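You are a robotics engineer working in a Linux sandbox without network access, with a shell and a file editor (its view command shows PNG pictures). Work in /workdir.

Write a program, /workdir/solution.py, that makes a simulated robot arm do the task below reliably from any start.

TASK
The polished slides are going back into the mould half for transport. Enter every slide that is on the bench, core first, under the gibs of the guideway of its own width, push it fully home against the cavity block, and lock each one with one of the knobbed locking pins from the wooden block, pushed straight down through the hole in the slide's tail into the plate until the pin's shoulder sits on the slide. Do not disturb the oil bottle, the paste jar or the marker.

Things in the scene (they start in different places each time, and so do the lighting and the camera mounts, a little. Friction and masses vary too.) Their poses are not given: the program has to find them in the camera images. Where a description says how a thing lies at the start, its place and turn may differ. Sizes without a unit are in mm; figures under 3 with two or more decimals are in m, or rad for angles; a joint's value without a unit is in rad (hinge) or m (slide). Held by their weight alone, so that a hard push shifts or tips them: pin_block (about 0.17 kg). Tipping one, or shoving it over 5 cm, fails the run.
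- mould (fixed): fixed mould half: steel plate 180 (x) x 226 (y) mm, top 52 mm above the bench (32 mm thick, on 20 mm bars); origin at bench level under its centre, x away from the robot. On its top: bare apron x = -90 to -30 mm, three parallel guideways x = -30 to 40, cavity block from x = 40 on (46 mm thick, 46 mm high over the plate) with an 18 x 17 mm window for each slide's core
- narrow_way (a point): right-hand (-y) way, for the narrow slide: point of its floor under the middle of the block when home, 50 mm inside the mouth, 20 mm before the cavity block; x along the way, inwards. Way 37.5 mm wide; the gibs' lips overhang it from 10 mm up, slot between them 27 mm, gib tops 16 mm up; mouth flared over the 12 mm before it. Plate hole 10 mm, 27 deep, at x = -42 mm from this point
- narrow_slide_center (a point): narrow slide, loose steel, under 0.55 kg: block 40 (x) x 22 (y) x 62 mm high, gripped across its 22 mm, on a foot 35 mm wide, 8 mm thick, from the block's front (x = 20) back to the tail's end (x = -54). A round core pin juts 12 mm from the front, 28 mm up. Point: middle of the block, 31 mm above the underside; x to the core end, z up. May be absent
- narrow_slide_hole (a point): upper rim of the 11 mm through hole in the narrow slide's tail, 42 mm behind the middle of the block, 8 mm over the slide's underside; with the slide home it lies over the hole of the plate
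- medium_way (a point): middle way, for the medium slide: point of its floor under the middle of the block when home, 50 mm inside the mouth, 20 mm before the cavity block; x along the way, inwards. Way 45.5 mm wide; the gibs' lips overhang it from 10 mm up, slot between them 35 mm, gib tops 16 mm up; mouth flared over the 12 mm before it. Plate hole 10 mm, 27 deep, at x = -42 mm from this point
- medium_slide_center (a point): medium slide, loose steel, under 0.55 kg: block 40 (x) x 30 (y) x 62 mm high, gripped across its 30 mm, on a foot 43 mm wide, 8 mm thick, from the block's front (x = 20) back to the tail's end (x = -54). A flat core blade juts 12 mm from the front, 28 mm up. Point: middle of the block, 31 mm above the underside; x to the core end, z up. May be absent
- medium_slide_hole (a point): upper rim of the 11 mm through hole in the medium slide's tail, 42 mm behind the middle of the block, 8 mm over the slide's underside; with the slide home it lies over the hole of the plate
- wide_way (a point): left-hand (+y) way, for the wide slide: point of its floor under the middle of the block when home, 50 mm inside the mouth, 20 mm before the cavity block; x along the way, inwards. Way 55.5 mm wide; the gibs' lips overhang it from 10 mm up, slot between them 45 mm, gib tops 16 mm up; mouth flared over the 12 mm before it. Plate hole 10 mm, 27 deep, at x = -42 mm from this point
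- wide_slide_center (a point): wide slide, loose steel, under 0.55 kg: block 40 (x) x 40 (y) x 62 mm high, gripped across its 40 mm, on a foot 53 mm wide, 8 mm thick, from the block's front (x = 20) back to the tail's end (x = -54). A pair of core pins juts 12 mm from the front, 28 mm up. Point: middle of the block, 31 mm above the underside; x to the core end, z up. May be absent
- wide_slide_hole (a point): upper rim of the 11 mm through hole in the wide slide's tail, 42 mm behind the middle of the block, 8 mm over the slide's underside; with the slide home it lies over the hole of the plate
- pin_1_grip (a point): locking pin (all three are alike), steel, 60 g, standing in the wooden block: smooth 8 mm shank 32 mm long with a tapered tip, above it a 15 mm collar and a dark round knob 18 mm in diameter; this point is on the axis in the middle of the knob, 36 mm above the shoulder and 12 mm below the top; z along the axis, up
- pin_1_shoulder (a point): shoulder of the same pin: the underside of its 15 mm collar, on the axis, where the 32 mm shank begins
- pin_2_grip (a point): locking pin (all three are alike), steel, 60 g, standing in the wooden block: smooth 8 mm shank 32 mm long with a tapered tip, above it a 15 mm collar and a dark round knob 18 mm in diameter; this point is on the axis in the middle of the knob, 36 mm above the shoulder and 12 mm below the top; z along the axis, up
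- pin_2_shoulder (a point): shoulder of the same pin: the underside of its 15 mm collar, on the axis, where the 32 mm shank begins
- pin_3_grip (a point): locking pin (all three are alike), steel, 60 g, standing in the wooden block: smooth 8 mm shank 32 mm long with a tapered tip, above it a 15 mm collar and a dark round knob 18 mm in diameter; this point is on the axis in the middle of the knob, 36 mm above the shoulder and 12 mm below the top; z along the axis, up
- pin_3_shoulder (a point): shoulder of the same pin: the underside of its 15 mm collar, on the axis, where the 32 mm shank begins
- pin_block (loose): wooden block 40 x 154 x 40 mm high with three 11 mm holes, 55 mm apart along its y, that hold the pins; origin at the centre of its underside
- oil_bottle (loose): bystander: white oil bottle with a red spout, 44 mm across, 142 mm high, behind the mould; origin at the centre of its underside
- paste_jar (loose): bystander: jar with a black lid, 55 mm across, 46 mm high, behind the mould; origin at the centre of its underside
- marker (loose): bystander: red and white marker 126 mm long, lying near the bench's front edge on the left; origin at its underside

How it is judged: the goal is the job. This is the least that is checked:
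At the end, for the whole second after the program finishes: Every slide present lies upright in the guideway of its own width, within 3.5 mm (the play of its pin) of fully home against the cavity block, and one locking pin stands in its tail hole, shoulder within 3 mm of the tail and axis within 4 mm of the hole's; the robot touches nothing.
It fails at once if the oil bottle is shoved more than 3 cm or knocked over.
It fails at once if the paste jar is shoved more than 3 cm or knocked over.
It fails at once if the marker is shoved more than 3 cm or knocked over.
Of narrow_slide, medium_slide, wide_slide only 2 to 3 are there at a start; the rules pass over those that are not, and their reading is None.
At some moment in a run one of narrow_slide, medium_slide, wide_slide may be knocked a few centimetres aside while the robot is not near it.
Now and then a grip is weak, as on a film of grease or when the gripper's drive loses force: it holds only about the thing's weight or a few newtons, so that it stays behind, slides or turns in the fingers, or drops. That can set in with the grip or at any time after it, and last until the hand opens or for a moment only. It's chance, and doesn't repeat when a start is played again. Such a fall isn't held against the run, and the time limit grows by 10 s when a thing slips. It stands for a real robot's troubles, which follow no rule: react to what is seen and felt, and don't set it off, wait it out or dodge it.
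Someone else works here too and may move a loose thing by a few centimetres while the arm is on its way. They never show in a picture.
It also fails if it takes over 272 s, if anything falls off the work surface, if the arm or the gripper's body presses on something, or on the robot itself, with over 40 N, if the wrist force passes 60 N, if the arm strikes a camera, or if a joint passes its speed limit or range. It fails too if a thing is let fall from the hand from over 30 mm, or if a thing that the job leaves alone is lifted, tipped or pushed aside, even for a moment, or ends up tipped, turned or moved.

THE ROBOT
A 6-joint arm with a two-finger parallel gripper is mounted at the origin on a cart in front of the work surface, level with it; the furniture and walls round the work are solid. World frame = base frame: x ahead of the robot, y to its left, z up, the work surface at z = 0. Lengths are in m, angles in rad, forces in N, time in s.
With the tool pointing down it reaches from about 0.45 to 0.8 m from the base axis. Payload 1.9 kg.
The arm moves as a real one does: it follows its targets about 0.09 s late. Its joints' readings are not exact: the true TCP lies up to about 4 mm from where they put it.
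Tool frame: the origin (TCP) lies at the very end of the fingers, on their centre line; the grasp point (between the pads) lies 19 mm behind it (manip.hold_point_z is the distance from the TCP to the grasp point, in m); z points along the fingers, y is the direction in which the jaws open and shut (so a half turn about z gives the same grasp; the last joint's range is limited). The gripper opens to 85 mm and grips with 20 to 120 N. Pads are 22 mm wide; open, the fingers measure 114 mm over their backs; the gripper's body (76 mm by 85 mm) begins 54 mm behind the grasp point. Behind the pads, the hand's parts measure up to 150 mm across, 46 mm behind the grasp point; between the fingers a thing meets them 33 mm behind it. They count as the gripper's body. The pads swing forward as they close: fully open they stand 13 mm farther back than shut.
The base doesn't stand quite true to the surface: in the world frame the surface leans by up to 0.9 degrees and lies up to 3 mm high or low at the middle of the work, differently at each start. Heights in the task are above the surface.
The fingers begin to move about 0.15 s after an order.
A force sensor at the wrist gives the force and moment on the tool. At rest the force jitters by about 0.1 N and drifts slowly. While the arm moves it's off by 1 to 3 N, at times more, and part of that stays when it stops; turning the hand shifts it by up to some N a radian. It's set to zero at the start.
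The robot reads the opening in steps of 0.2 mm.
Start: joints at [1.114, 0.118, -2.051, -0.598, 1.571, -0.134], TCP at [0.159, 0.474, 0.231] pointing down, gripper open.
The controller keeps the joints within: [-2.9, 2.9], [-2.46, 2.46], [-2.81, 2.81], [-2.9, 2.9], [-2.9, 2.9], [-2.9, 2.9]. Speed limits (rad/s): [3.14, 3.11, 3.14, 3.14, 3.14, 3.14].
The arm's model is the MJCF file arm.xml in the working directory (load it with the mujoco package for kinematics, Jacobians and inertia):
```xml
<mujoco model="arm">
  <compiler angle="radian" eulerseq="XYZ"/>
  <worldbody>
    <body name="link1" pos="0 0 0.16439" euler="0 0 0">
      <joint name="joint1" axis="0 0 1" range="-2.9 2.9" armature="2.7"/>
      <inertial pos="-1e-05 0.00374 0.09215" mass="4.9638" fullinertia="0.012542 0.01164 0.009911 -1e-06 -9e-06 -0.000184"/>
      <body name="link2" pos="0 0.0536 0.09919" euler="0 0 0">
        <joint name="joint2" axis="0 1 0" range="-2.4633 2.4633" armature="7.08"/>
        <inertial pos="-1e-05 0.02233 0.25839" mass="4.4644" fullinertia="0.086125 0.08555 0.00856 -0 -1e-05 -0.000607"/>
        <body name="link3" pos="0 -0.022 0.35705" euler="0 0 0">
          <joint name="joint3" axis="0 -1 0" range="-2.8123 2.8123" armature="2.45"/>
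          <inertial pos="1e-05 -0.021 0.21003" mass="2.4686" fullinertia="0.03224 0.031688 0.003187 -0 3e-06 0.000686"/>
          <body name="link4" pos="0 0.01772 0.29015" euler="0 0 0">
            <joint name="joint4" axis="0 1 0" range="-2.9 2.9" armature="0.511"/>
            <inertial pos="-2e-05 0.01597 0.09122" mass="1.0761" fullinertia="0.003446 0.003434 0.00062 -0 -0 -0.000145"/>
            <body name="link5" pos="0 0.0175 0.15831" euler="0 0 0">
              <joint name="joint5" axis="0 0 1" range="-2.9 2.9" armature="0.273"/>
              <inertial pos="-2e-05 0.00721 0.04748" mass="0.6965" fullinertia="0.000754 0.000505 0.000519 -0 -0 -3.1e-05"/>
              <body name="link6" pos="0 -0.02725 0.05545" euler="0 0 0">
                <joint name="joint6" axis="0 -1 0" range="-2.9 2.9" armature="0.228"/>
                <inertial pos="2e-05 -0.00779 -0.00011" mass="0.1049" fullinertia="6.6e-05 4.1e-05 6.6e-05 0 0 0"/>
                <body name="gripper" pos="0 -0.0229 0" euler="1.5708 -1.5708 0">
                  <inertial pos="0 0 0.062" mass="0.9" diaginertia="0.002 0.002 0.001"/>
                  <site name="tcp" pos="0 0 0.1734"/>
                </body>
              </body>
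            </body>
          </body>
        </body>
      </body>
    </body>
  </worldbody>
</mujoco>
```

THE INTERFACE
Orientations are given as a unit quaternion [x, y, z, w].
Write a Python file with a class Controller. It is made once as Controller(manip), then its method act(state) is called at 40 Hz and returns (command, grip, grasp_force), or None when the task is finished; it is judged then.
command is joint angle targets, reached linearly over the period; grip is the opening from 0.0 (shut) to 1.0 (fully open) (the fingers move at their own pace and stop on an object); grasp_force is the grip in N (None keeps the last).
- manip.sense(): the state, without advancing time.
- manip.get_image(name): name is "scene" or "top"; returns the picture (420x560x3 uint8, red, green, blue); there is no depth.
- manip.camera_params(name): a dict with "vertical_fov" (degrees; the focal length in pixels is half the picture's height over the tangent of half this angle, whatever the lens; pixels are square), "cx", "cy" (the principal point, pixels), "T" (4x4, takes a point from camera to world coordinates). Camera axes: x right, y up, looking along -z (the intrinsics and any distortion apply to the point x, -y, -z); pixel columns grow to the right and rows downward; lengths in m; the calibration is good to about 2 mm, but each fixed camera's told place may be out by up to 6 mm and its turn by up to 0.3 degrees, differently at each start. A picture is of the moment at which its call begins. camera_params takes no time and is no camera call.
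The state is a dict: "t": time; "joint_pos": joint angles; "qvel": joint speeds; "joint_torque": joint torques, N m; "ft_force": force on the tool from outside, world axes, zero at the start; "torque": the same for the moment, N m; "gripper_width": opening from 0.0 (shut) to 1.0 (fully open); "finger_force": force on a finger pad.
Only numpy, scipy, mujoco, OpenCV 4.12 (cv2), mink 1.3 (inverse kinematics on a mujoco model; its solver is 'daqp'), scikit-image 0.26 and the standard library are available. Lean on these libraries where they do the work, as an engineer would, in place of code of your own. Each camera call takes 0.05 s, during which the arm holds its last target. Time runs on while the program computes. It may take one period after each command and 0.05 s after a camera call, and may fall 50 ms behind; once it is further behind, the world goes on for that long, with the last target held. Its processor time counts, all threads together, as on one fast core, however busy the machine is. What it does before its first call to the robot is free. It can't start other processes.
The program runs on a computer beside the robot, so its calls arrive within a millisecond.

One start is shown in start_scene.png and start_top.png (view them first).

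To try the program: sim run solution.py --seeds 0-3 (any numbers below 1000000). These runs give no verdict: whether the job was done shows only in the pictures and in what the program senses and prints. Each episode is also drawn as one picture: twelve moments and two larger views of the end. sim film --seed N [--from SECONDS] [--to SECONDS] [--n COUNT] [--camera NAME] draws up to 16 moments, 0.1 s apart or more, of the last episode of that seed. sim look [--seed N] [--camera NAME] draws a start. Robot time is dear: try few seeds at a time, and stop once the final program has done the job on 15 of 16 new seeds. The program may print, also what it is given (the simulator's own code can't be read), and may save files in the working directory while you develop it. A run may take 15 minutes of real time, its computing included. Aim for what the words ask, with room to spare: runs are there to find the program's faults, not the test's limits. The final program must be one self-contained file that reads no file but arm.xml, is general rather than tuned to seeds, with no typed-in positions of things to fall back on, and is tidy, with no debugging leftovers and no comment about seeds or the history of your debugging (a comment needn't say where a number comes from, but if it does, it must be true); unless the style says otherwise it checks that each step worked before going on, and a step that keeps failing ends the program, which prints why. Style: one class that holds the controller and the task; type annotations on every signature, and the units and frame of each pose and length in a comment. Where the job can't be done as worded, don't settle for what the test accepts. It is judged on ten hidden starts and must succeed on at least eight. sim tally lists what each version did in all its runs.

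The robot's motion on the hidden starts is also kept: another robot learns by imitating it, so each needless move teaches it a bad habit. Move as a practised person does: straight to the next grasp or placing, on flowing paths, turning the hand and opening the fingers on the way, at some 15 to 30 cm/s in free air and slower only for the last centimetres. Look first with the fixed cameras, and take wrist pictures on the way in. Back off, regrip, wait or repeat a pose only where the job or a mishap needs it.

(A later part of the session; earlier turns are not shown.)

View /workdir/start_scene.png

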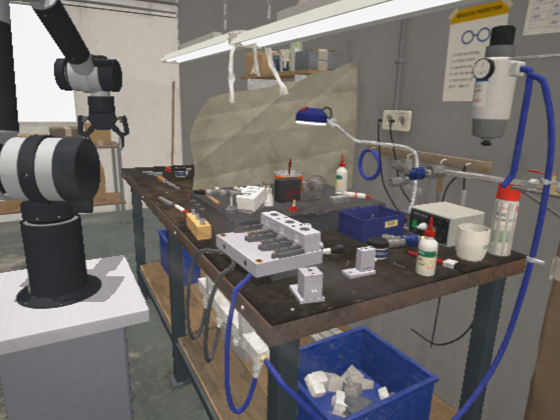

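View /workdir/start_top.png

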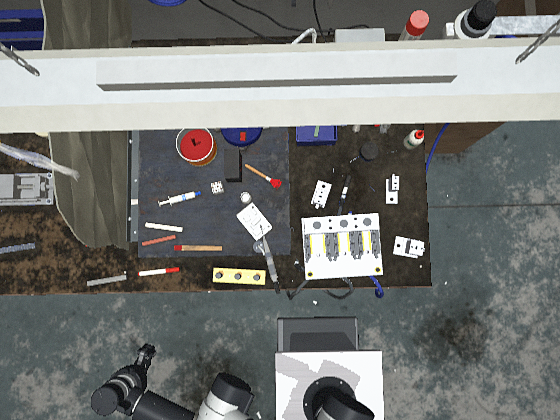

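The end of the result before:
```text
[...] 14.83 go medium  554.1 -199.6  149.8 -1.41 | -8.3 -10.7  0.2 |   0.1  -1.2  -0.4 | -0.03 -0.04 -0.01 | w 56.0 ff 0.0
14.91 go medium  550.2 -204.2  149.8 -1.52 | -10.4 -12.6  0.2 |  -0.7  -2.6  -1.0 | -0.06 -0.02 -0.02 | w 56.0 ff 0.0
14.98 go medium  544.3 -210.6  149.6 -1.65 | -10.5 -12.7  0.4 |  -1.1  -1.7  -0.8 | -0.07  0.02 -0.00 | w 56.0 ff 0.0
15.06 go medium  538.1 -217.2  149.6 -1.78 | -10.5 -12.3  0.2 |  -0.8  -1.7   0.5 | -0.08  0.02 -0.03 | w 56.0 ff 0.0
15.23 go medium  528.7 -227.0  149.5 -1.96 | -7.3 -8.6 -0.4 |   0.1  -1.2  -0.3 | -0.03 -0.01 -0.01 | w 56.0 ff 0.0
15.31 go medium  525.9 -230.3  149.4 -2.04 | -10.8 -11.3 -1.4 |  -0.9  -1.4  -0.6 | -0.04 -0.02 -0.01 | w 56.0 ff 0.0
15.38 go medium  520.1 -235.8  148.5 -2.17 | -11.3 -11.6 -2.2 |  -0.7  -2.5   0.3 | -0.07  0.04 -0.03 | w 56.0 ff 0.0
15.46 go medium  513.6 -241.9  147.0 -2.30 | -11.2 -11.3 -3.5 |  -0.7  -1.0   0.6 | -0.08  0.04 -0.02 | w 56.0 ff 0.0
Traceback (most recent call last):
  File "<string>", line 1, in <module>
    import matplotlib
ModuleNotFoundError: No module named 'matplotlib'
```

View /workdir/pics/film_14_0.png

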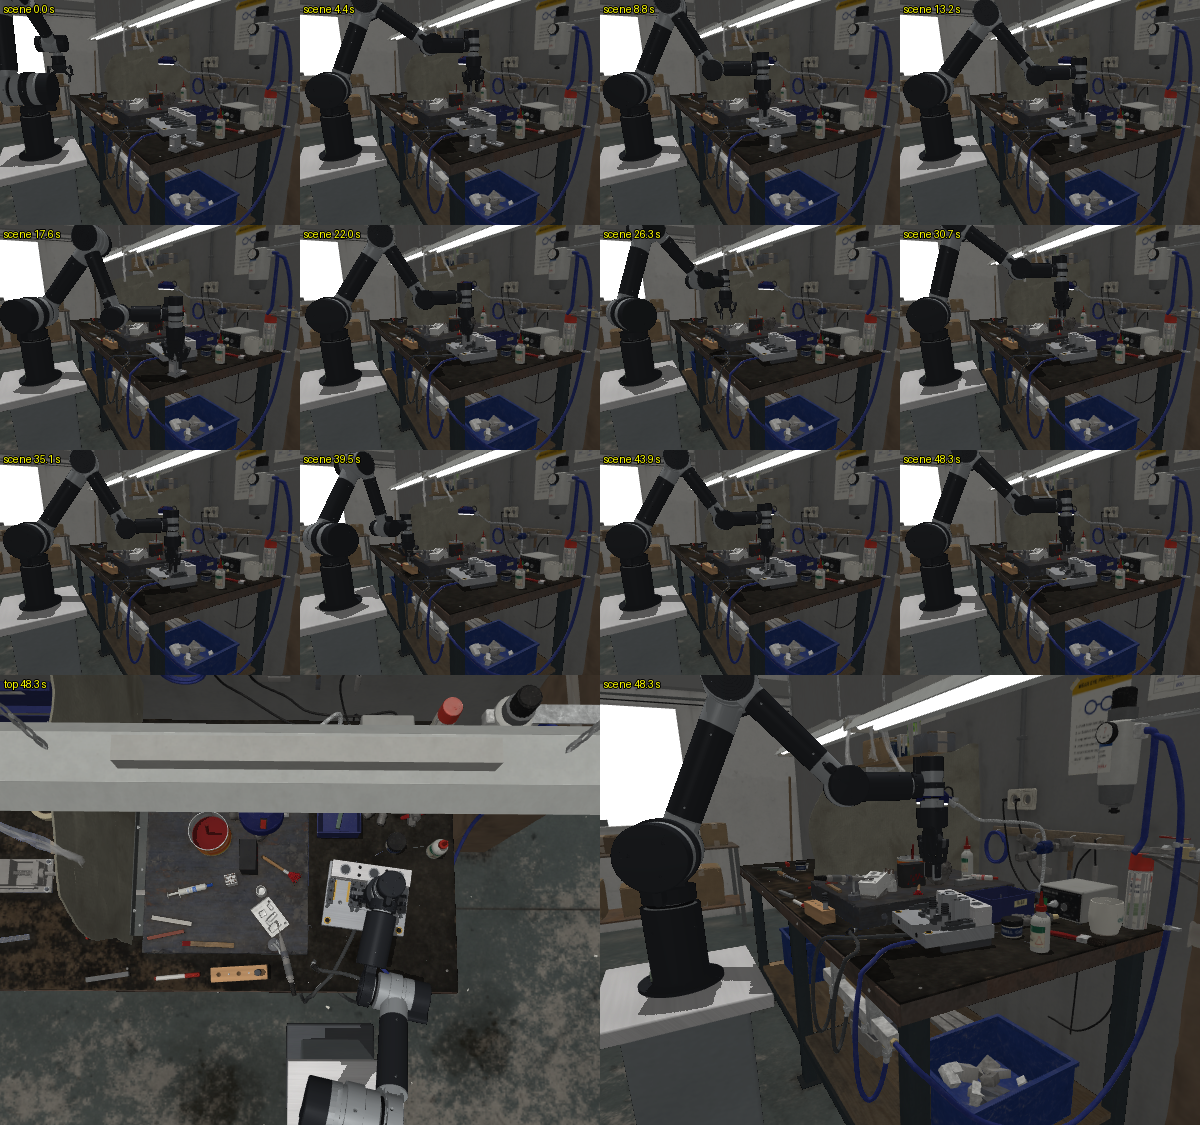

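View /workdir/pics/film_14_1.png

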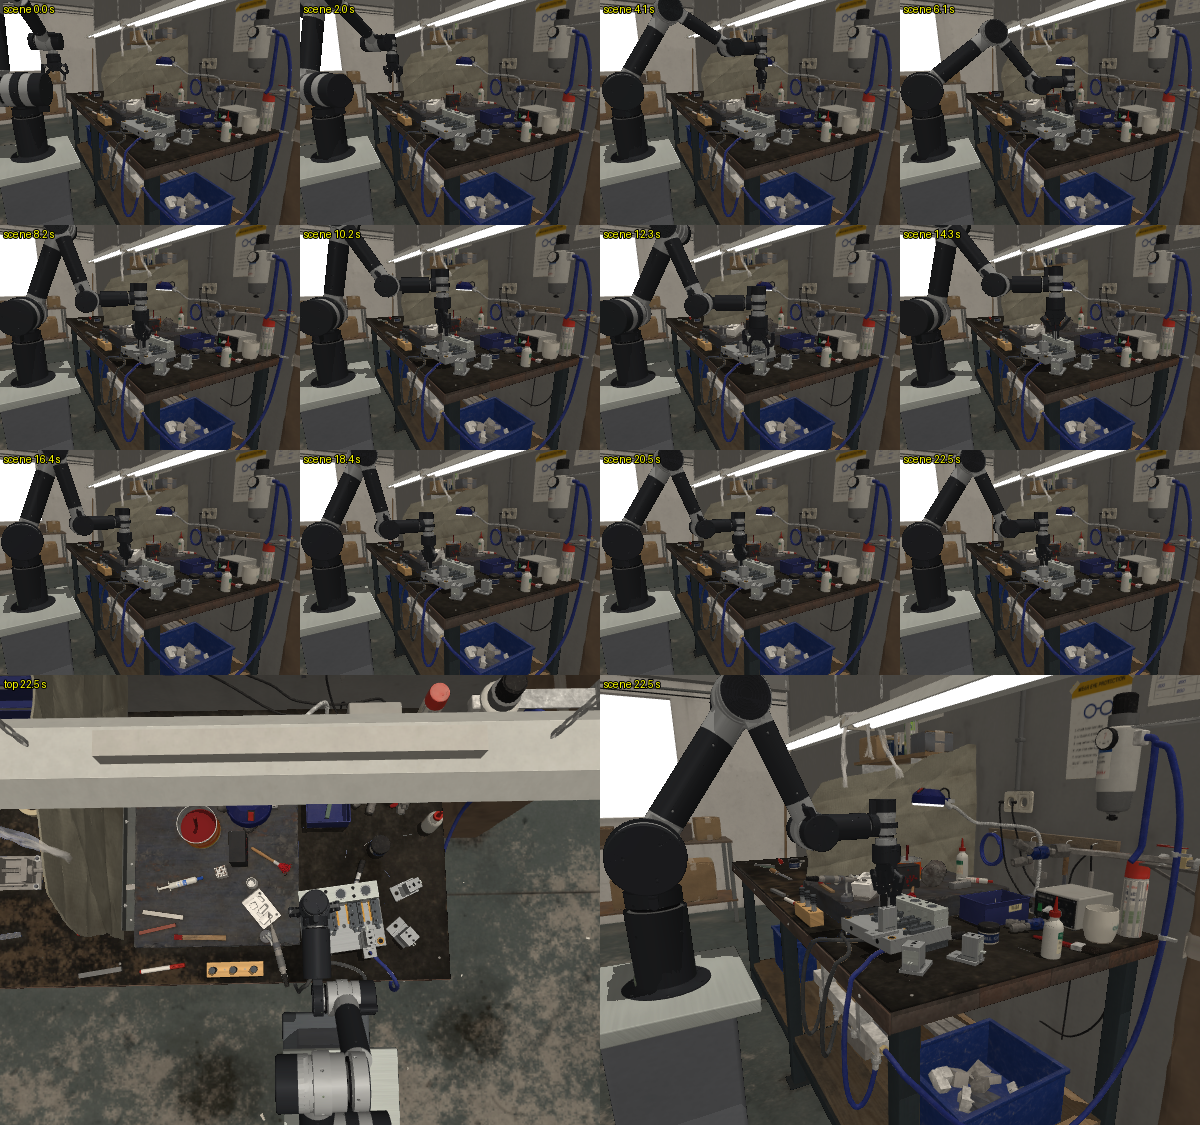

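```bash
cd /workdir; python dev/show.py 419412 9.5 9.7 1; python dev/show.py 419412 12.42 12.75 1; echo; python dev/show.py 419412 28.2 36 4; python - <<'E'
import pickle,cv2,numpy as np
d=pickle.load(open('/workdir/logs/419412.pkl','rb'))
P=d['pics']; print([(round(p[0],1)) for p in P if p[1]=='top'])
T=[p for p in P if p[1]=='top']; S=[p for p in P if p[1]=='scene']
ims=[]
for t,s in zip(T,S):
    if t[0]<3.5 and t[0]>0.5: continue
    a=np.vstack([t[2][130:310,200:460],s[2][150:310,170:430]]).copy(); cv2.putText(a,'%.1f'%t[0],(2,14),0,.5,(0,255,0)); ims.append(a)
ims=ims[:23]+ims[-1:]
cv2.imwrite('/tmp/m.png',np.vstack([np.hstack(ims[i:i+6]) for i in range(0,24,6)])[:,:,::-1])
E
sim film --seed 1 --from 9 --to 14.5 --n 12 --camera top
```

View /tmp/m.png

```text
9.51 land      519.9 -118.7   81.4 -0.14 | -0.0  0.0 -1.7 |   0.9  -0.9  -3.5 | -0.05 -0.04 -0.01 | w 21.4 ff 49.9
9.53 land      519.9 -118.7   80.9 -0.14 | -0.0  0.0 -1.7 |   1.1  -1.0  -3.3 | -0.03 -0.03 -0.01 | w 21.4 ff 49.9
9.56 land      519.9 -118.7   80.6 -0.14 | -0.0  0.0 -1.7 |   0.8  -1.0  -3.2 | -0.05 -0.04 -0.01 | w 21.4 ff 49.9
9.58 land      520.0 -118.7   80.2 -0.14 | -0.1  0.0  0.0 |  -0.1  -1.2   4.2 |  0.06  0.19 -0.00 | w 21.4 ff 51.1
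9.61 land      520.2 -118.8   80.2 -0.14 | -0.4  0.1  0.0 |  -1.2  -0.5   9.1 |  0.32  0.62  0.03 | w 21.4 ff 51.6
9.63 land      520.5 -118.8   80.3 -0.14 | -0.6  0.2 -0.0 |  -0.6  -0.5   6.4 |  0.26  0.46  0.01 | w 21.4 ff 51.4
9.66 land      520.5 -118.9   80.3 -0.14 | -0.6  0.2 -0.0 |  -1.1  -0.7   5.0 |  0.20  0.46  0.01 | w 21.4 ff 51.1
9.68 land      520.5 -118.9   80.3 -0.14 | -0.6  0.2 -0.0 |  -1.0  -0.6   5.1 |  0.22  0.45  0.01 | w 21.4 ff 51.1
12.43 push      604.8 -130.5   80.5 -0.14 |  1.5 -0.2 -0.0 |  -0.8  -0.6   3.3 |  0.12  0.47  0.01 | w 21.4 ff 50.7
12.46 push      605.1 -130.5   80.5 -0.14 |  1.5 -0.2 -0.0 |  -1.0  -0.6   3.3 |  0.11  0.47  0.02 | w 21.4 ff 50.7
12.48 push      605.5 -130.6   80.5 -0.14 |  1.5 -0.2  0.0 |  -0.4  -0.6   3.5 |  0.11  0.45  0.01 | w 21.4 ff 50.7
12.51 push      605.9 -130.6   80.5 -0.14 |  1.6 -0.2  0.0 |  -0.4  -0.4   3.2 |  0.11  0.46  0.02 | w 21.4 ff 50.7
12.53 push      606.1 -130.7   80.4 -0.14 |  0.0  0.0  0.0 | -16.9   1.8  14.0 |  0.63  3.40  0.15 | w 21.4 ff 52.3
12.56 open      606.2 -130.7   80.4 -0.14 | -0.0  0.0  0.1 | -32.3   4.2  29.5 |  1.23  6.12  0.27 | w 21.4 ff 54.4
12.58 open      606.1 -130.7   80.4 -0.14 | -0.0  0.0  0.1 | -32.8   4.1  31.8 |  1.25  6.19  0.28 | w 21.4 ff 54.7
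12.61 open      606.1 -130.7   80.3 -0.14 | -0.0  0.0  0.1 | -32.4   4.0  32.0 |  1.22  6.10  0.27 | w 21.4 ff 54.7
12.63 open      606.1 -130.7   80.3 -0.14 | -0.0  0.0  0.1 | -32.5   4.1  32.1 |  1.23  6.11  0.27 | w 21.4 ff 54.7
12.66 open      606.1 -130.7   80.4 -0.14 | -0.0  0.0  0.1 | -32.4   4.1  32.1 |  1.23  6.11  0.27 | w 21.4 ff 54.7
12.68 open      606.1 -130.7   80.3 -0.14 | -0.0  0.0  0.1 | -32.4   4.0  32.0 |  1.22  6.12  0.26 | w 21.4 ff 54.7
12.71 open      606.1 -130.7   80.4 -0.14 | -0.0  0.0  0.1 | -32.4   4.0  32.0 |  1.23  6.11  0.26 | w 21.4 ff 54.7
12.73 open      606.0 -130.6   80.0 -0.14 |  0.1 -0.1  0.5 |  -0.8  -0.5  -2.4 |  0.01  0.08 -0.00 | w 23.8 ff 0.0

28.21 close     391.7  352.3   60.9  1.63 | -0.4 -0.2 -0.9 |  -1.2  -0.2   1.9 | -0.12  0.11  0.00 | w 16.6 ff 49.2
28.31 close     391.7  352.3   60.7  1.63 | -0.4 -0.2 -0.7 |  -0.9   0.2   4.2 |  0.01  0.02 -0.00 | w 16.6 ff 49.5
28.41 carry     391.6  352.2   60.5  1.63 | -0.3 -0.2  0.3 |  -0.1   0.2   2.2 |  0.01 -0.10 -0.01 | w 17.3 ff 18.7
28.51 carry     391.6  352.2   60.4  1.63 | -0.3 -0.2  6.6 |  -0.2   0.2   0.8 |  0.03 -0.07 -0.00 | w 17.3 ff 18.1
28.61 carry     389.9  351.0   62.9  1.63 |  1.4  1.0 19.9 |  -0.3   0.1  -2.5 |  0.01  0.00 -0.01 | w 17.3 ff 17.9
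28.71 carry     387.9  349.7   75.7  1.63 |  3.4  2.4 31.7 |  -0.3   0.7  -1.7 |  0.05 -0.04 -0.00 | w 17.3 ff 17.8
28.81 carry     387.9  349.6   99.4  1.63 |  3.6  2.3 38.0 |  -0.8  -0.4  -1.6 |  0.03  0.02  0.00 | w 17.3 ff 17.8
28.91 carry     388.8  350.3  130.1  1.63 |  6.6 -2.0 36.3 |  -0.7   0.1  -0.8 |  0.03  0.02 -0.01 | w 17.3 ff 17.8
29.01 carry     391.5  349.5  160.6  1.62 | 13.8 -10.5 27.5 |  -0.6   0.9   0.8 |  0.07  0.08 -0.01 | w 17.3 ff 17.8
29.11 carry     401.0  342.2  184.7  1.57 | 20.0 -18.9 16.4 |  -0.8   1.7   0.9 |  0.07  0.08  0.01 | w 17.3 ff 17.8
29.21 carry     416.3  327.7  198.7  1.50 | 22.3 -23.6  6.3 |  -0.9  -1.0   0.4 |  0.03  0.04  0.00 | w 17.3 ff 17.8
29.31 carry     433.8  308.8  203.6  1.41 | 21.4 -25.0  1.4 |  -1.6  -0.2   0.7 |  0.02 -0.01 -0.00 | w 17.3 ff 17.8
29.41 carry     450.6  288.3  204.8  1.32 | 20.3 -25.6  0.2 |  -0.7  -0.7   0.8 |  0.01 -0.01 -0.00 | w 17.3 ff 17.8
29.51 carry     466.4  267.2  204.3  1.23 | 19.2 -26.4  0.7 |  -0.7   1.6  -1.3 |  0.02 -0.01 -0.00 | w 17.3 ff 17.8
29.61 carry     481.3  245.5  204.2  1.14 | 17.9 -27.3  0.8 |  -0.6   2.1  -1.8 |  0.03 -0.02 -0.00 | w 17.3 ff 17.8
29.71 carry     495.1  223.1  204.2  1.05 | 16.6 -28.2  0.8 |   0.2   0.5  -1.9 |  0.01 -0.01 -0.01 | w 17.3 ff 17.8
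29.81 carry     507.9  200.0  204.2  0.96 | 15.2 -29.0  0.8 |  -0.0   1.5  -0.7 |  0.01 -0.02 -0.00 | w 17.3 ff 17.8
29.91 carry     519.5  176.3  204.2  0.87 | 13.8 -29.7  0.8 |   1.2   0.4  -1.7 |  0.01 -0.02 -0.00 | w 17.3 ff 17.8
30.01 carry     530.0  152.1  204.2  0.78 | 12.4 -30.4  0.8 |   0.8   0.3  -1.6 |  0.01 -0.04 -0.00 | w 17.3 ff 17.8
30.11 carry     539.3  127.3  204.2  0.69 | 10.9 -31.0  0.8 |  -0.4  -0.3   0.1 |  0.00 -0.03 -0.01 | w 17.3 ff 17.8
30.21 carry     547.4  102.1  204.2  0.61 |  9.4 -31.5  0.8 |   0.4  -1.3   0.0 | -0.01 -0.03 -0.01 | w 17.3 ff 17.8
30.31 carry     554.3   76.6  204.2  0.52 |  7.9 -32.0  0.8 |   1.2   0.2  -0.6 | -0.01 -0.04  0.01 | w 17.3 ff 17.8
30.41 carry     560.0   50.6  204.2  0.43 |  6.4 -32.4  0.8 |   1.9  -0.6  -0.6 | -0.00 -0.04 -0.01 | w 17.3 ff 17.8
30.51 carry     564.5   24.5  204.2  0.34 |  4.9 -32.7  0.8 |   0.5  -0.4  -0.9 | -0.02 -0.03 -0.01 | w 17.3 ff 17.8
30.61 carry     567.7   -1.9  204.2  0.26 |  3.3 -32.9  0.8 |   0.6  -1.0  -1.2 | -0.02 -0.05 -0.01 | w 17.3 ff 17.8
30.71 carry     569.7  -28.5  204.2  0.17 |  1.8 -33.1  0.4 |  -0.6  -0.2  -0.2 | -0.02 -0.01 -0.00 | w 17.3 ff 17.8
30.81 carry     570.5  -55.1  203.9  0.08 |  0.2 -32.8 -3.8 |   0.6  -0.4  -0.1 | -0.02 -0.05 -0.01 | w 17.3 ff 17.8
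30.91 carry     569.2  -81.1  199.4 -0.00 | -0.1 -29.0 -11.2 |   0.2  -1.5  -0.7 | -0.04  0.01 -0.01 | w 17.3 ff 17.8
31.01 carry     570.2 -104.5  191.3 -0.07 | -2.5 -18.0 -22.4 |   0.5  -1.2   0.4 | -0.10 -0.05 -0.01 | w 17.3 ff 17.8
31.11 carry     569.4 -118.5  173.2 -0.12 | -1.9 -6.8 -25.9 |   0.4  -2.6  -0.4 | -0.13 -0.02 -0.01 | w 17.3 ff 17.8
31.21 carry     567.8 -122.1  150.1 -0.13 | -0.4 -3.2 -18.4 |   0.8  -1.2  -0.7 | -0.07 -0.02 -0.02 | w 17.3 ff 17.8
31.31 carry     566.9 -121.9  132.2 -0.13 |  0.5 -3.4 -9.8 |   1.1   0.0  -2.1 | -0.02 -0.03 -0.01 | w 17.3 ff 17.8
31.41 pin       566.9 -121.9  122.1 -0.13 |  0.5 -3.4 -3.1 |   0.8  -0.9  -1.2 | -0.03 -0.03 -0.01 | w 17.3 ff 17.8
31.51 pin       567.5 -122.2  118.9 -0.13 | -0.0 -3.1 -1.3 |   0.4  -0.6  -0.7 | -0.03 -0.01 -0.01 | w 17.3 ff 17.8
31.61 pin       568.1 -123.4  118.6 -0.13 | -0.6 -1.9 -2.5 |   0.6  -0.9  -0.3 | -0.05 -0.02  0.00 | w 17.3 ff 17.8
31.71 pin       568.1 -124.3  117.4 -0.14 | -0.6 -1.0 -2.8 |   0.6  -0.7  -0.6 | -0.02 -0.03 -0.01 | w 17.3 ff 17.8
31.81 pin       567.7 -124.8  115.4 -0.14 | -0.3 -0.5 -2.3 |   0.7  -0.9  -0.3 | -0.02 -0.03 -0.00 | w 17.3 ff 17.8
31.91 pin       567.6 -125.1  113.5 -0.14 | -0.1 -0.2 -1.9 |   1.1  -1.0  -0.8 | -0.04 -0.04 -0.02 | w 17.3 ff 17.8
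32.01 pin       567.5 -125.3  111.8 -0.14 | -0.0 -0.1 -1.7 |   0.6  -0.5  -0.4 | -0.04 -0.04 -0.02 | w 17.3 ff 17.8
32.11 pin       567.5 -125.3  110.2 -0.14 | -0.0  0.0 -1.7 |   0.8  -0.8  -0.6 | -0.03 -0.03 -0.02 | w 17.3 ff 17.8
32.21 pin       567.5 -125.3  108.7 -0.14 | -0.0  0.0 -1.6 |   0.6  -0.8  -0.6 | -0.03 -0.02 -0.01 | w 17.3 ff 17.8
32.31 pin       567.4 -125.3  107.2 -0.14 |  0.0  0.0 -1.6 |   1.1  -0.8  -0.9 | -0.02 -0.02  0.00 | w 17.3 ff 17.8
32.41 pin       567.4 -125.3  105.6 -0.14 |  0.0  0.0 -1.6 |   0.7  -0.2  -0.6 | -0.01  0.01 -0.01 | w 17.3 ff 17.8
32.51 pin       567.4 -125.3  104.1 -0.14 |  0.0  0.0 -1.5 |   0.6  -0.7  -0.9 | -0.03  0.03  0.00 | w 17.3 ff 17.8
32.61 pin       567.4 -125.3  102.6 -0.14 |  0.0  0.0 -1.6 |   0.4  -1.4  -0.4 | -0.04  0.03 -0.02 | w 17.3 ff 17.8
32.71 pin       567.4 -125.3  101.1 -0.14 |  0.0 -0.0 -1.5 |   0.6  -0.7  -0.2 | -0.02  0.01 -0.00 | w 17.3 ff 17.8
32.81 pin       567.4 -125.3   99.6 -0.14 |  0.0  0.0 -1.5 |   0.2  -0.9  -0.2 | -0.02  0.03 -0.01 | w 17.3 ff 17.8
32.91 pin       567.5 -125.3   98.1 -0.14 | -0.0  0.0 -1.6 |   0.2  -1.1  -0.4 | -0.07  0.05 -0.00 | w 17.3 ff 17.8
33.01 pin       567.5 -125.3   96.7 -0.14 | -0.0  0.0 -1.6 |   0.3  -1.1  -0.3 | -0.09  0.03 -0.01 | w 17.3 ff 17.8
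33.11 pin       567.4 -125.3   95.1 -0.14 |  0.0  0.0 -1.6 |   0.6  -0.9  -0.2 | -0.11  0.03 -0.01 | w 17.3 ff 17.8
33.21 pin       567.4 -125.3   93.6 -0.14 |  0.0  0.0 -1.6 |   1.0  -0.9  -0.5 | -0.12  0.04 -0.02 | w 17.3 ff 17.8
33.31 pin       567.5 -125.3   92.1 -0.14 | -0.0  0.0 -1.6 |   0.9  -0.8  -0.5 | -0.10  0.03 -0.02 | w 17.3 ff 17.8
33.41 pin       567.4 -125.3   90.6 -0.14 |  0.0  0.0 -1.6 |   0.8  -1.2  -0.5 | -0.10  0.02 -0.02 | w 17.3 ff 17.8
33.51 pin       567.5 -125.3   89.1 -0.14 |  0.0  0.0 -1.6 |   0.1  -0.8  -0.7 | -0.09  0.04  0.00 | w 17.3 ff 17.8
33.61 pin       567.5 -125.3   87.6 -0.14 | -0.0  0.0 -1.6 |   0.9  -1.1  -0.6 | -0.12  0.02  0.00 | w 17.3 ff 17.8
33.71 pin       567.4 -125.3   86.1 -0.14 |  0.0  0.0 -1.6 |   0.8  -1.0  -0.6 | -0.09  0.00 -0.00 | w 17.3 ff 17.8
33.81 pin       567.4 -125.3   84.6 -0.14 |  0.0  0.0 -1.6 |   1.0  -1.1  -0.2 | -0.07  0.01  0.00 | w 17.3 ff 17.8
33.91 pin       567.5 -125.3   83.1 -0.14 | -0.0  0.0 -1.6 |   0.7  -1.5   0.0 | -0.09  0.01 -0.01 | w 17.3 ff 17.8
34.01 pin       567.5 -125.3   81.6 -0.14 | -0.0  0.0 -1.6 |   0.7  -1.2  -0.4 | -0.07  0.01 -0.00 | w 17.3 ff 17.8
34.11 pin       567.4 -125.3   80.1 -0.14 |  0.0  0.0 -1.6 |   0.6  -0.9  -0.3 | -0.07  0.00 -0.01 | w 17.3 ff 17.8
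34.21 pin       567.5 -125.3   78.6 -0.14 | -0.0  0.0 -1.6 |   0.5  -1.0  -0.7 | -0.07  0.00 -0.02 | w 17.3 ff 17.8
34.31 pin       567.5 -125.3   77.1 -0.14 | -0.0  0.0 -1.6 |   0.5  -0.9   0.9 | -0.07  0.00 -0.02 | w 17.3 ff 18.0
34.41 pin       567.8 -125.4   76.1 -0.14 | -0.4  0.1 -2.0 |   0.9  -0.7   2.0 |  0.05 -0.01 -0.02 | w 17.3 ff 18.4
34.51 pin       567.8 -125.4   74.6 -0.14 | -0.3  0.1 -2.0 |   0.8  -0.6   2.6 |  0.03 -0.03 -0.00 | w 17.3 ff 18.9
34.61 pin       567.7 -125.4   72.9 -0.14 | -0.2  0.1 -1.8 |   0.7  -1.0   2.0 | -0.02 -0.04 -0.02 | w 17.3 ff 19.3
34.71 pin       567.6 -125.4   71.3 -0.14 | -0.1  0.1 -1.7 |   0.6  -1.0   2.2 | -0.06 -0.03  0.00 | w 17.3 ff 18.8
34.81 open      568.2 -125.6   70.8 -0.14 | -0.4  0.1  0.0 |   0.3  -1.0  11.4 |  0.12  0.12 -0.01 | w 17.3 ff 24.4
34.91 open      568.2 -125.6   70.8 -0.14 | -0.4  0.2 -0.0 |   0.3  -1.5  10.4 |  0.02  0.06 -0.01 | w 17.5 ff 20.1
35.01 open      568.0 -125.9   70.6 -0.14 | -0.2  0.5  0.2 |   0.7  -0.9  -0.5 | -0.04 -0.01 -0.01 | w 27.0 ff 0.0
35.11 open      567.7 -125.8   70.4 -0.14 |  0.1  0.4  0.5 |   1.2  -0.9  -0.2 | -0.03 -0.03 -0.02 | w 39.6 ff 0.0
35.21 open      567.4 -125.7   70.0 -0.14 |  0.4  0.3  0.8 |   0.7  -0.8  -0.1 | -0.03 -0.01 -0.01 | w 40.0 ff 0.0
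35.41 go pin    567.0 -125.6   69.6 -0.14 |  0.8  0.1  2.7 |   0.7  -1.0  -0.1 | -0.04 -0.03 -0.00 | w 40.0 ff 0.0
35.51 go pin    566.2 -125.3   69.6 -0.14 |  1.6 -0.2 11.3 |   0.7  -1.3  -0.4 | -0.04 -0.02 -0.01 | w 40.0 ff 0.0
35.61 go pin    564.9 -124.9   76.0 -0.14 |  2.9 -0.6 22.8 |   0.4  -1.0  -1.0 | -0.03 -0.02 -0.01 | w 40.0 ff 0.0
35.81 go pin    568.1 -125.9  111.8 -0.14 | -0.3  0.5 11.2 |   1.7  -0.0   2.0 | -0.05 -0.04 -0.01 | w 40.0 ff 0.0
35.91 go pin    565.8 -125.1  118.3 -0.14 |  2.2  4.3 23.7 |   0.6  -1.2  -2.1 | -0.04 -0.02 -0.01 | w 40.0 ff 0.0
[0.0, 0.0, 0.7, 1.1, 1.5, 2.0, 2.4, 2.8, 3.2, 3.6, 4.1, 4.5, 4.9, 5.3, 5.7, 13.1, 13.5, 13.9, 14.3, 14.7, 15.1, 15.5, 15.9, 16.3, 23.9, 24.3, 24.7, 25.1, 25.5, 26.0, 26.4, 26.8, 27.2, 35.3, 35.7, 36.1, 36.5, 36.9, 37.4, 37.8, 38.2, 38.6, 46.8]
picture: /workdir/pics/part_0_1.png
```

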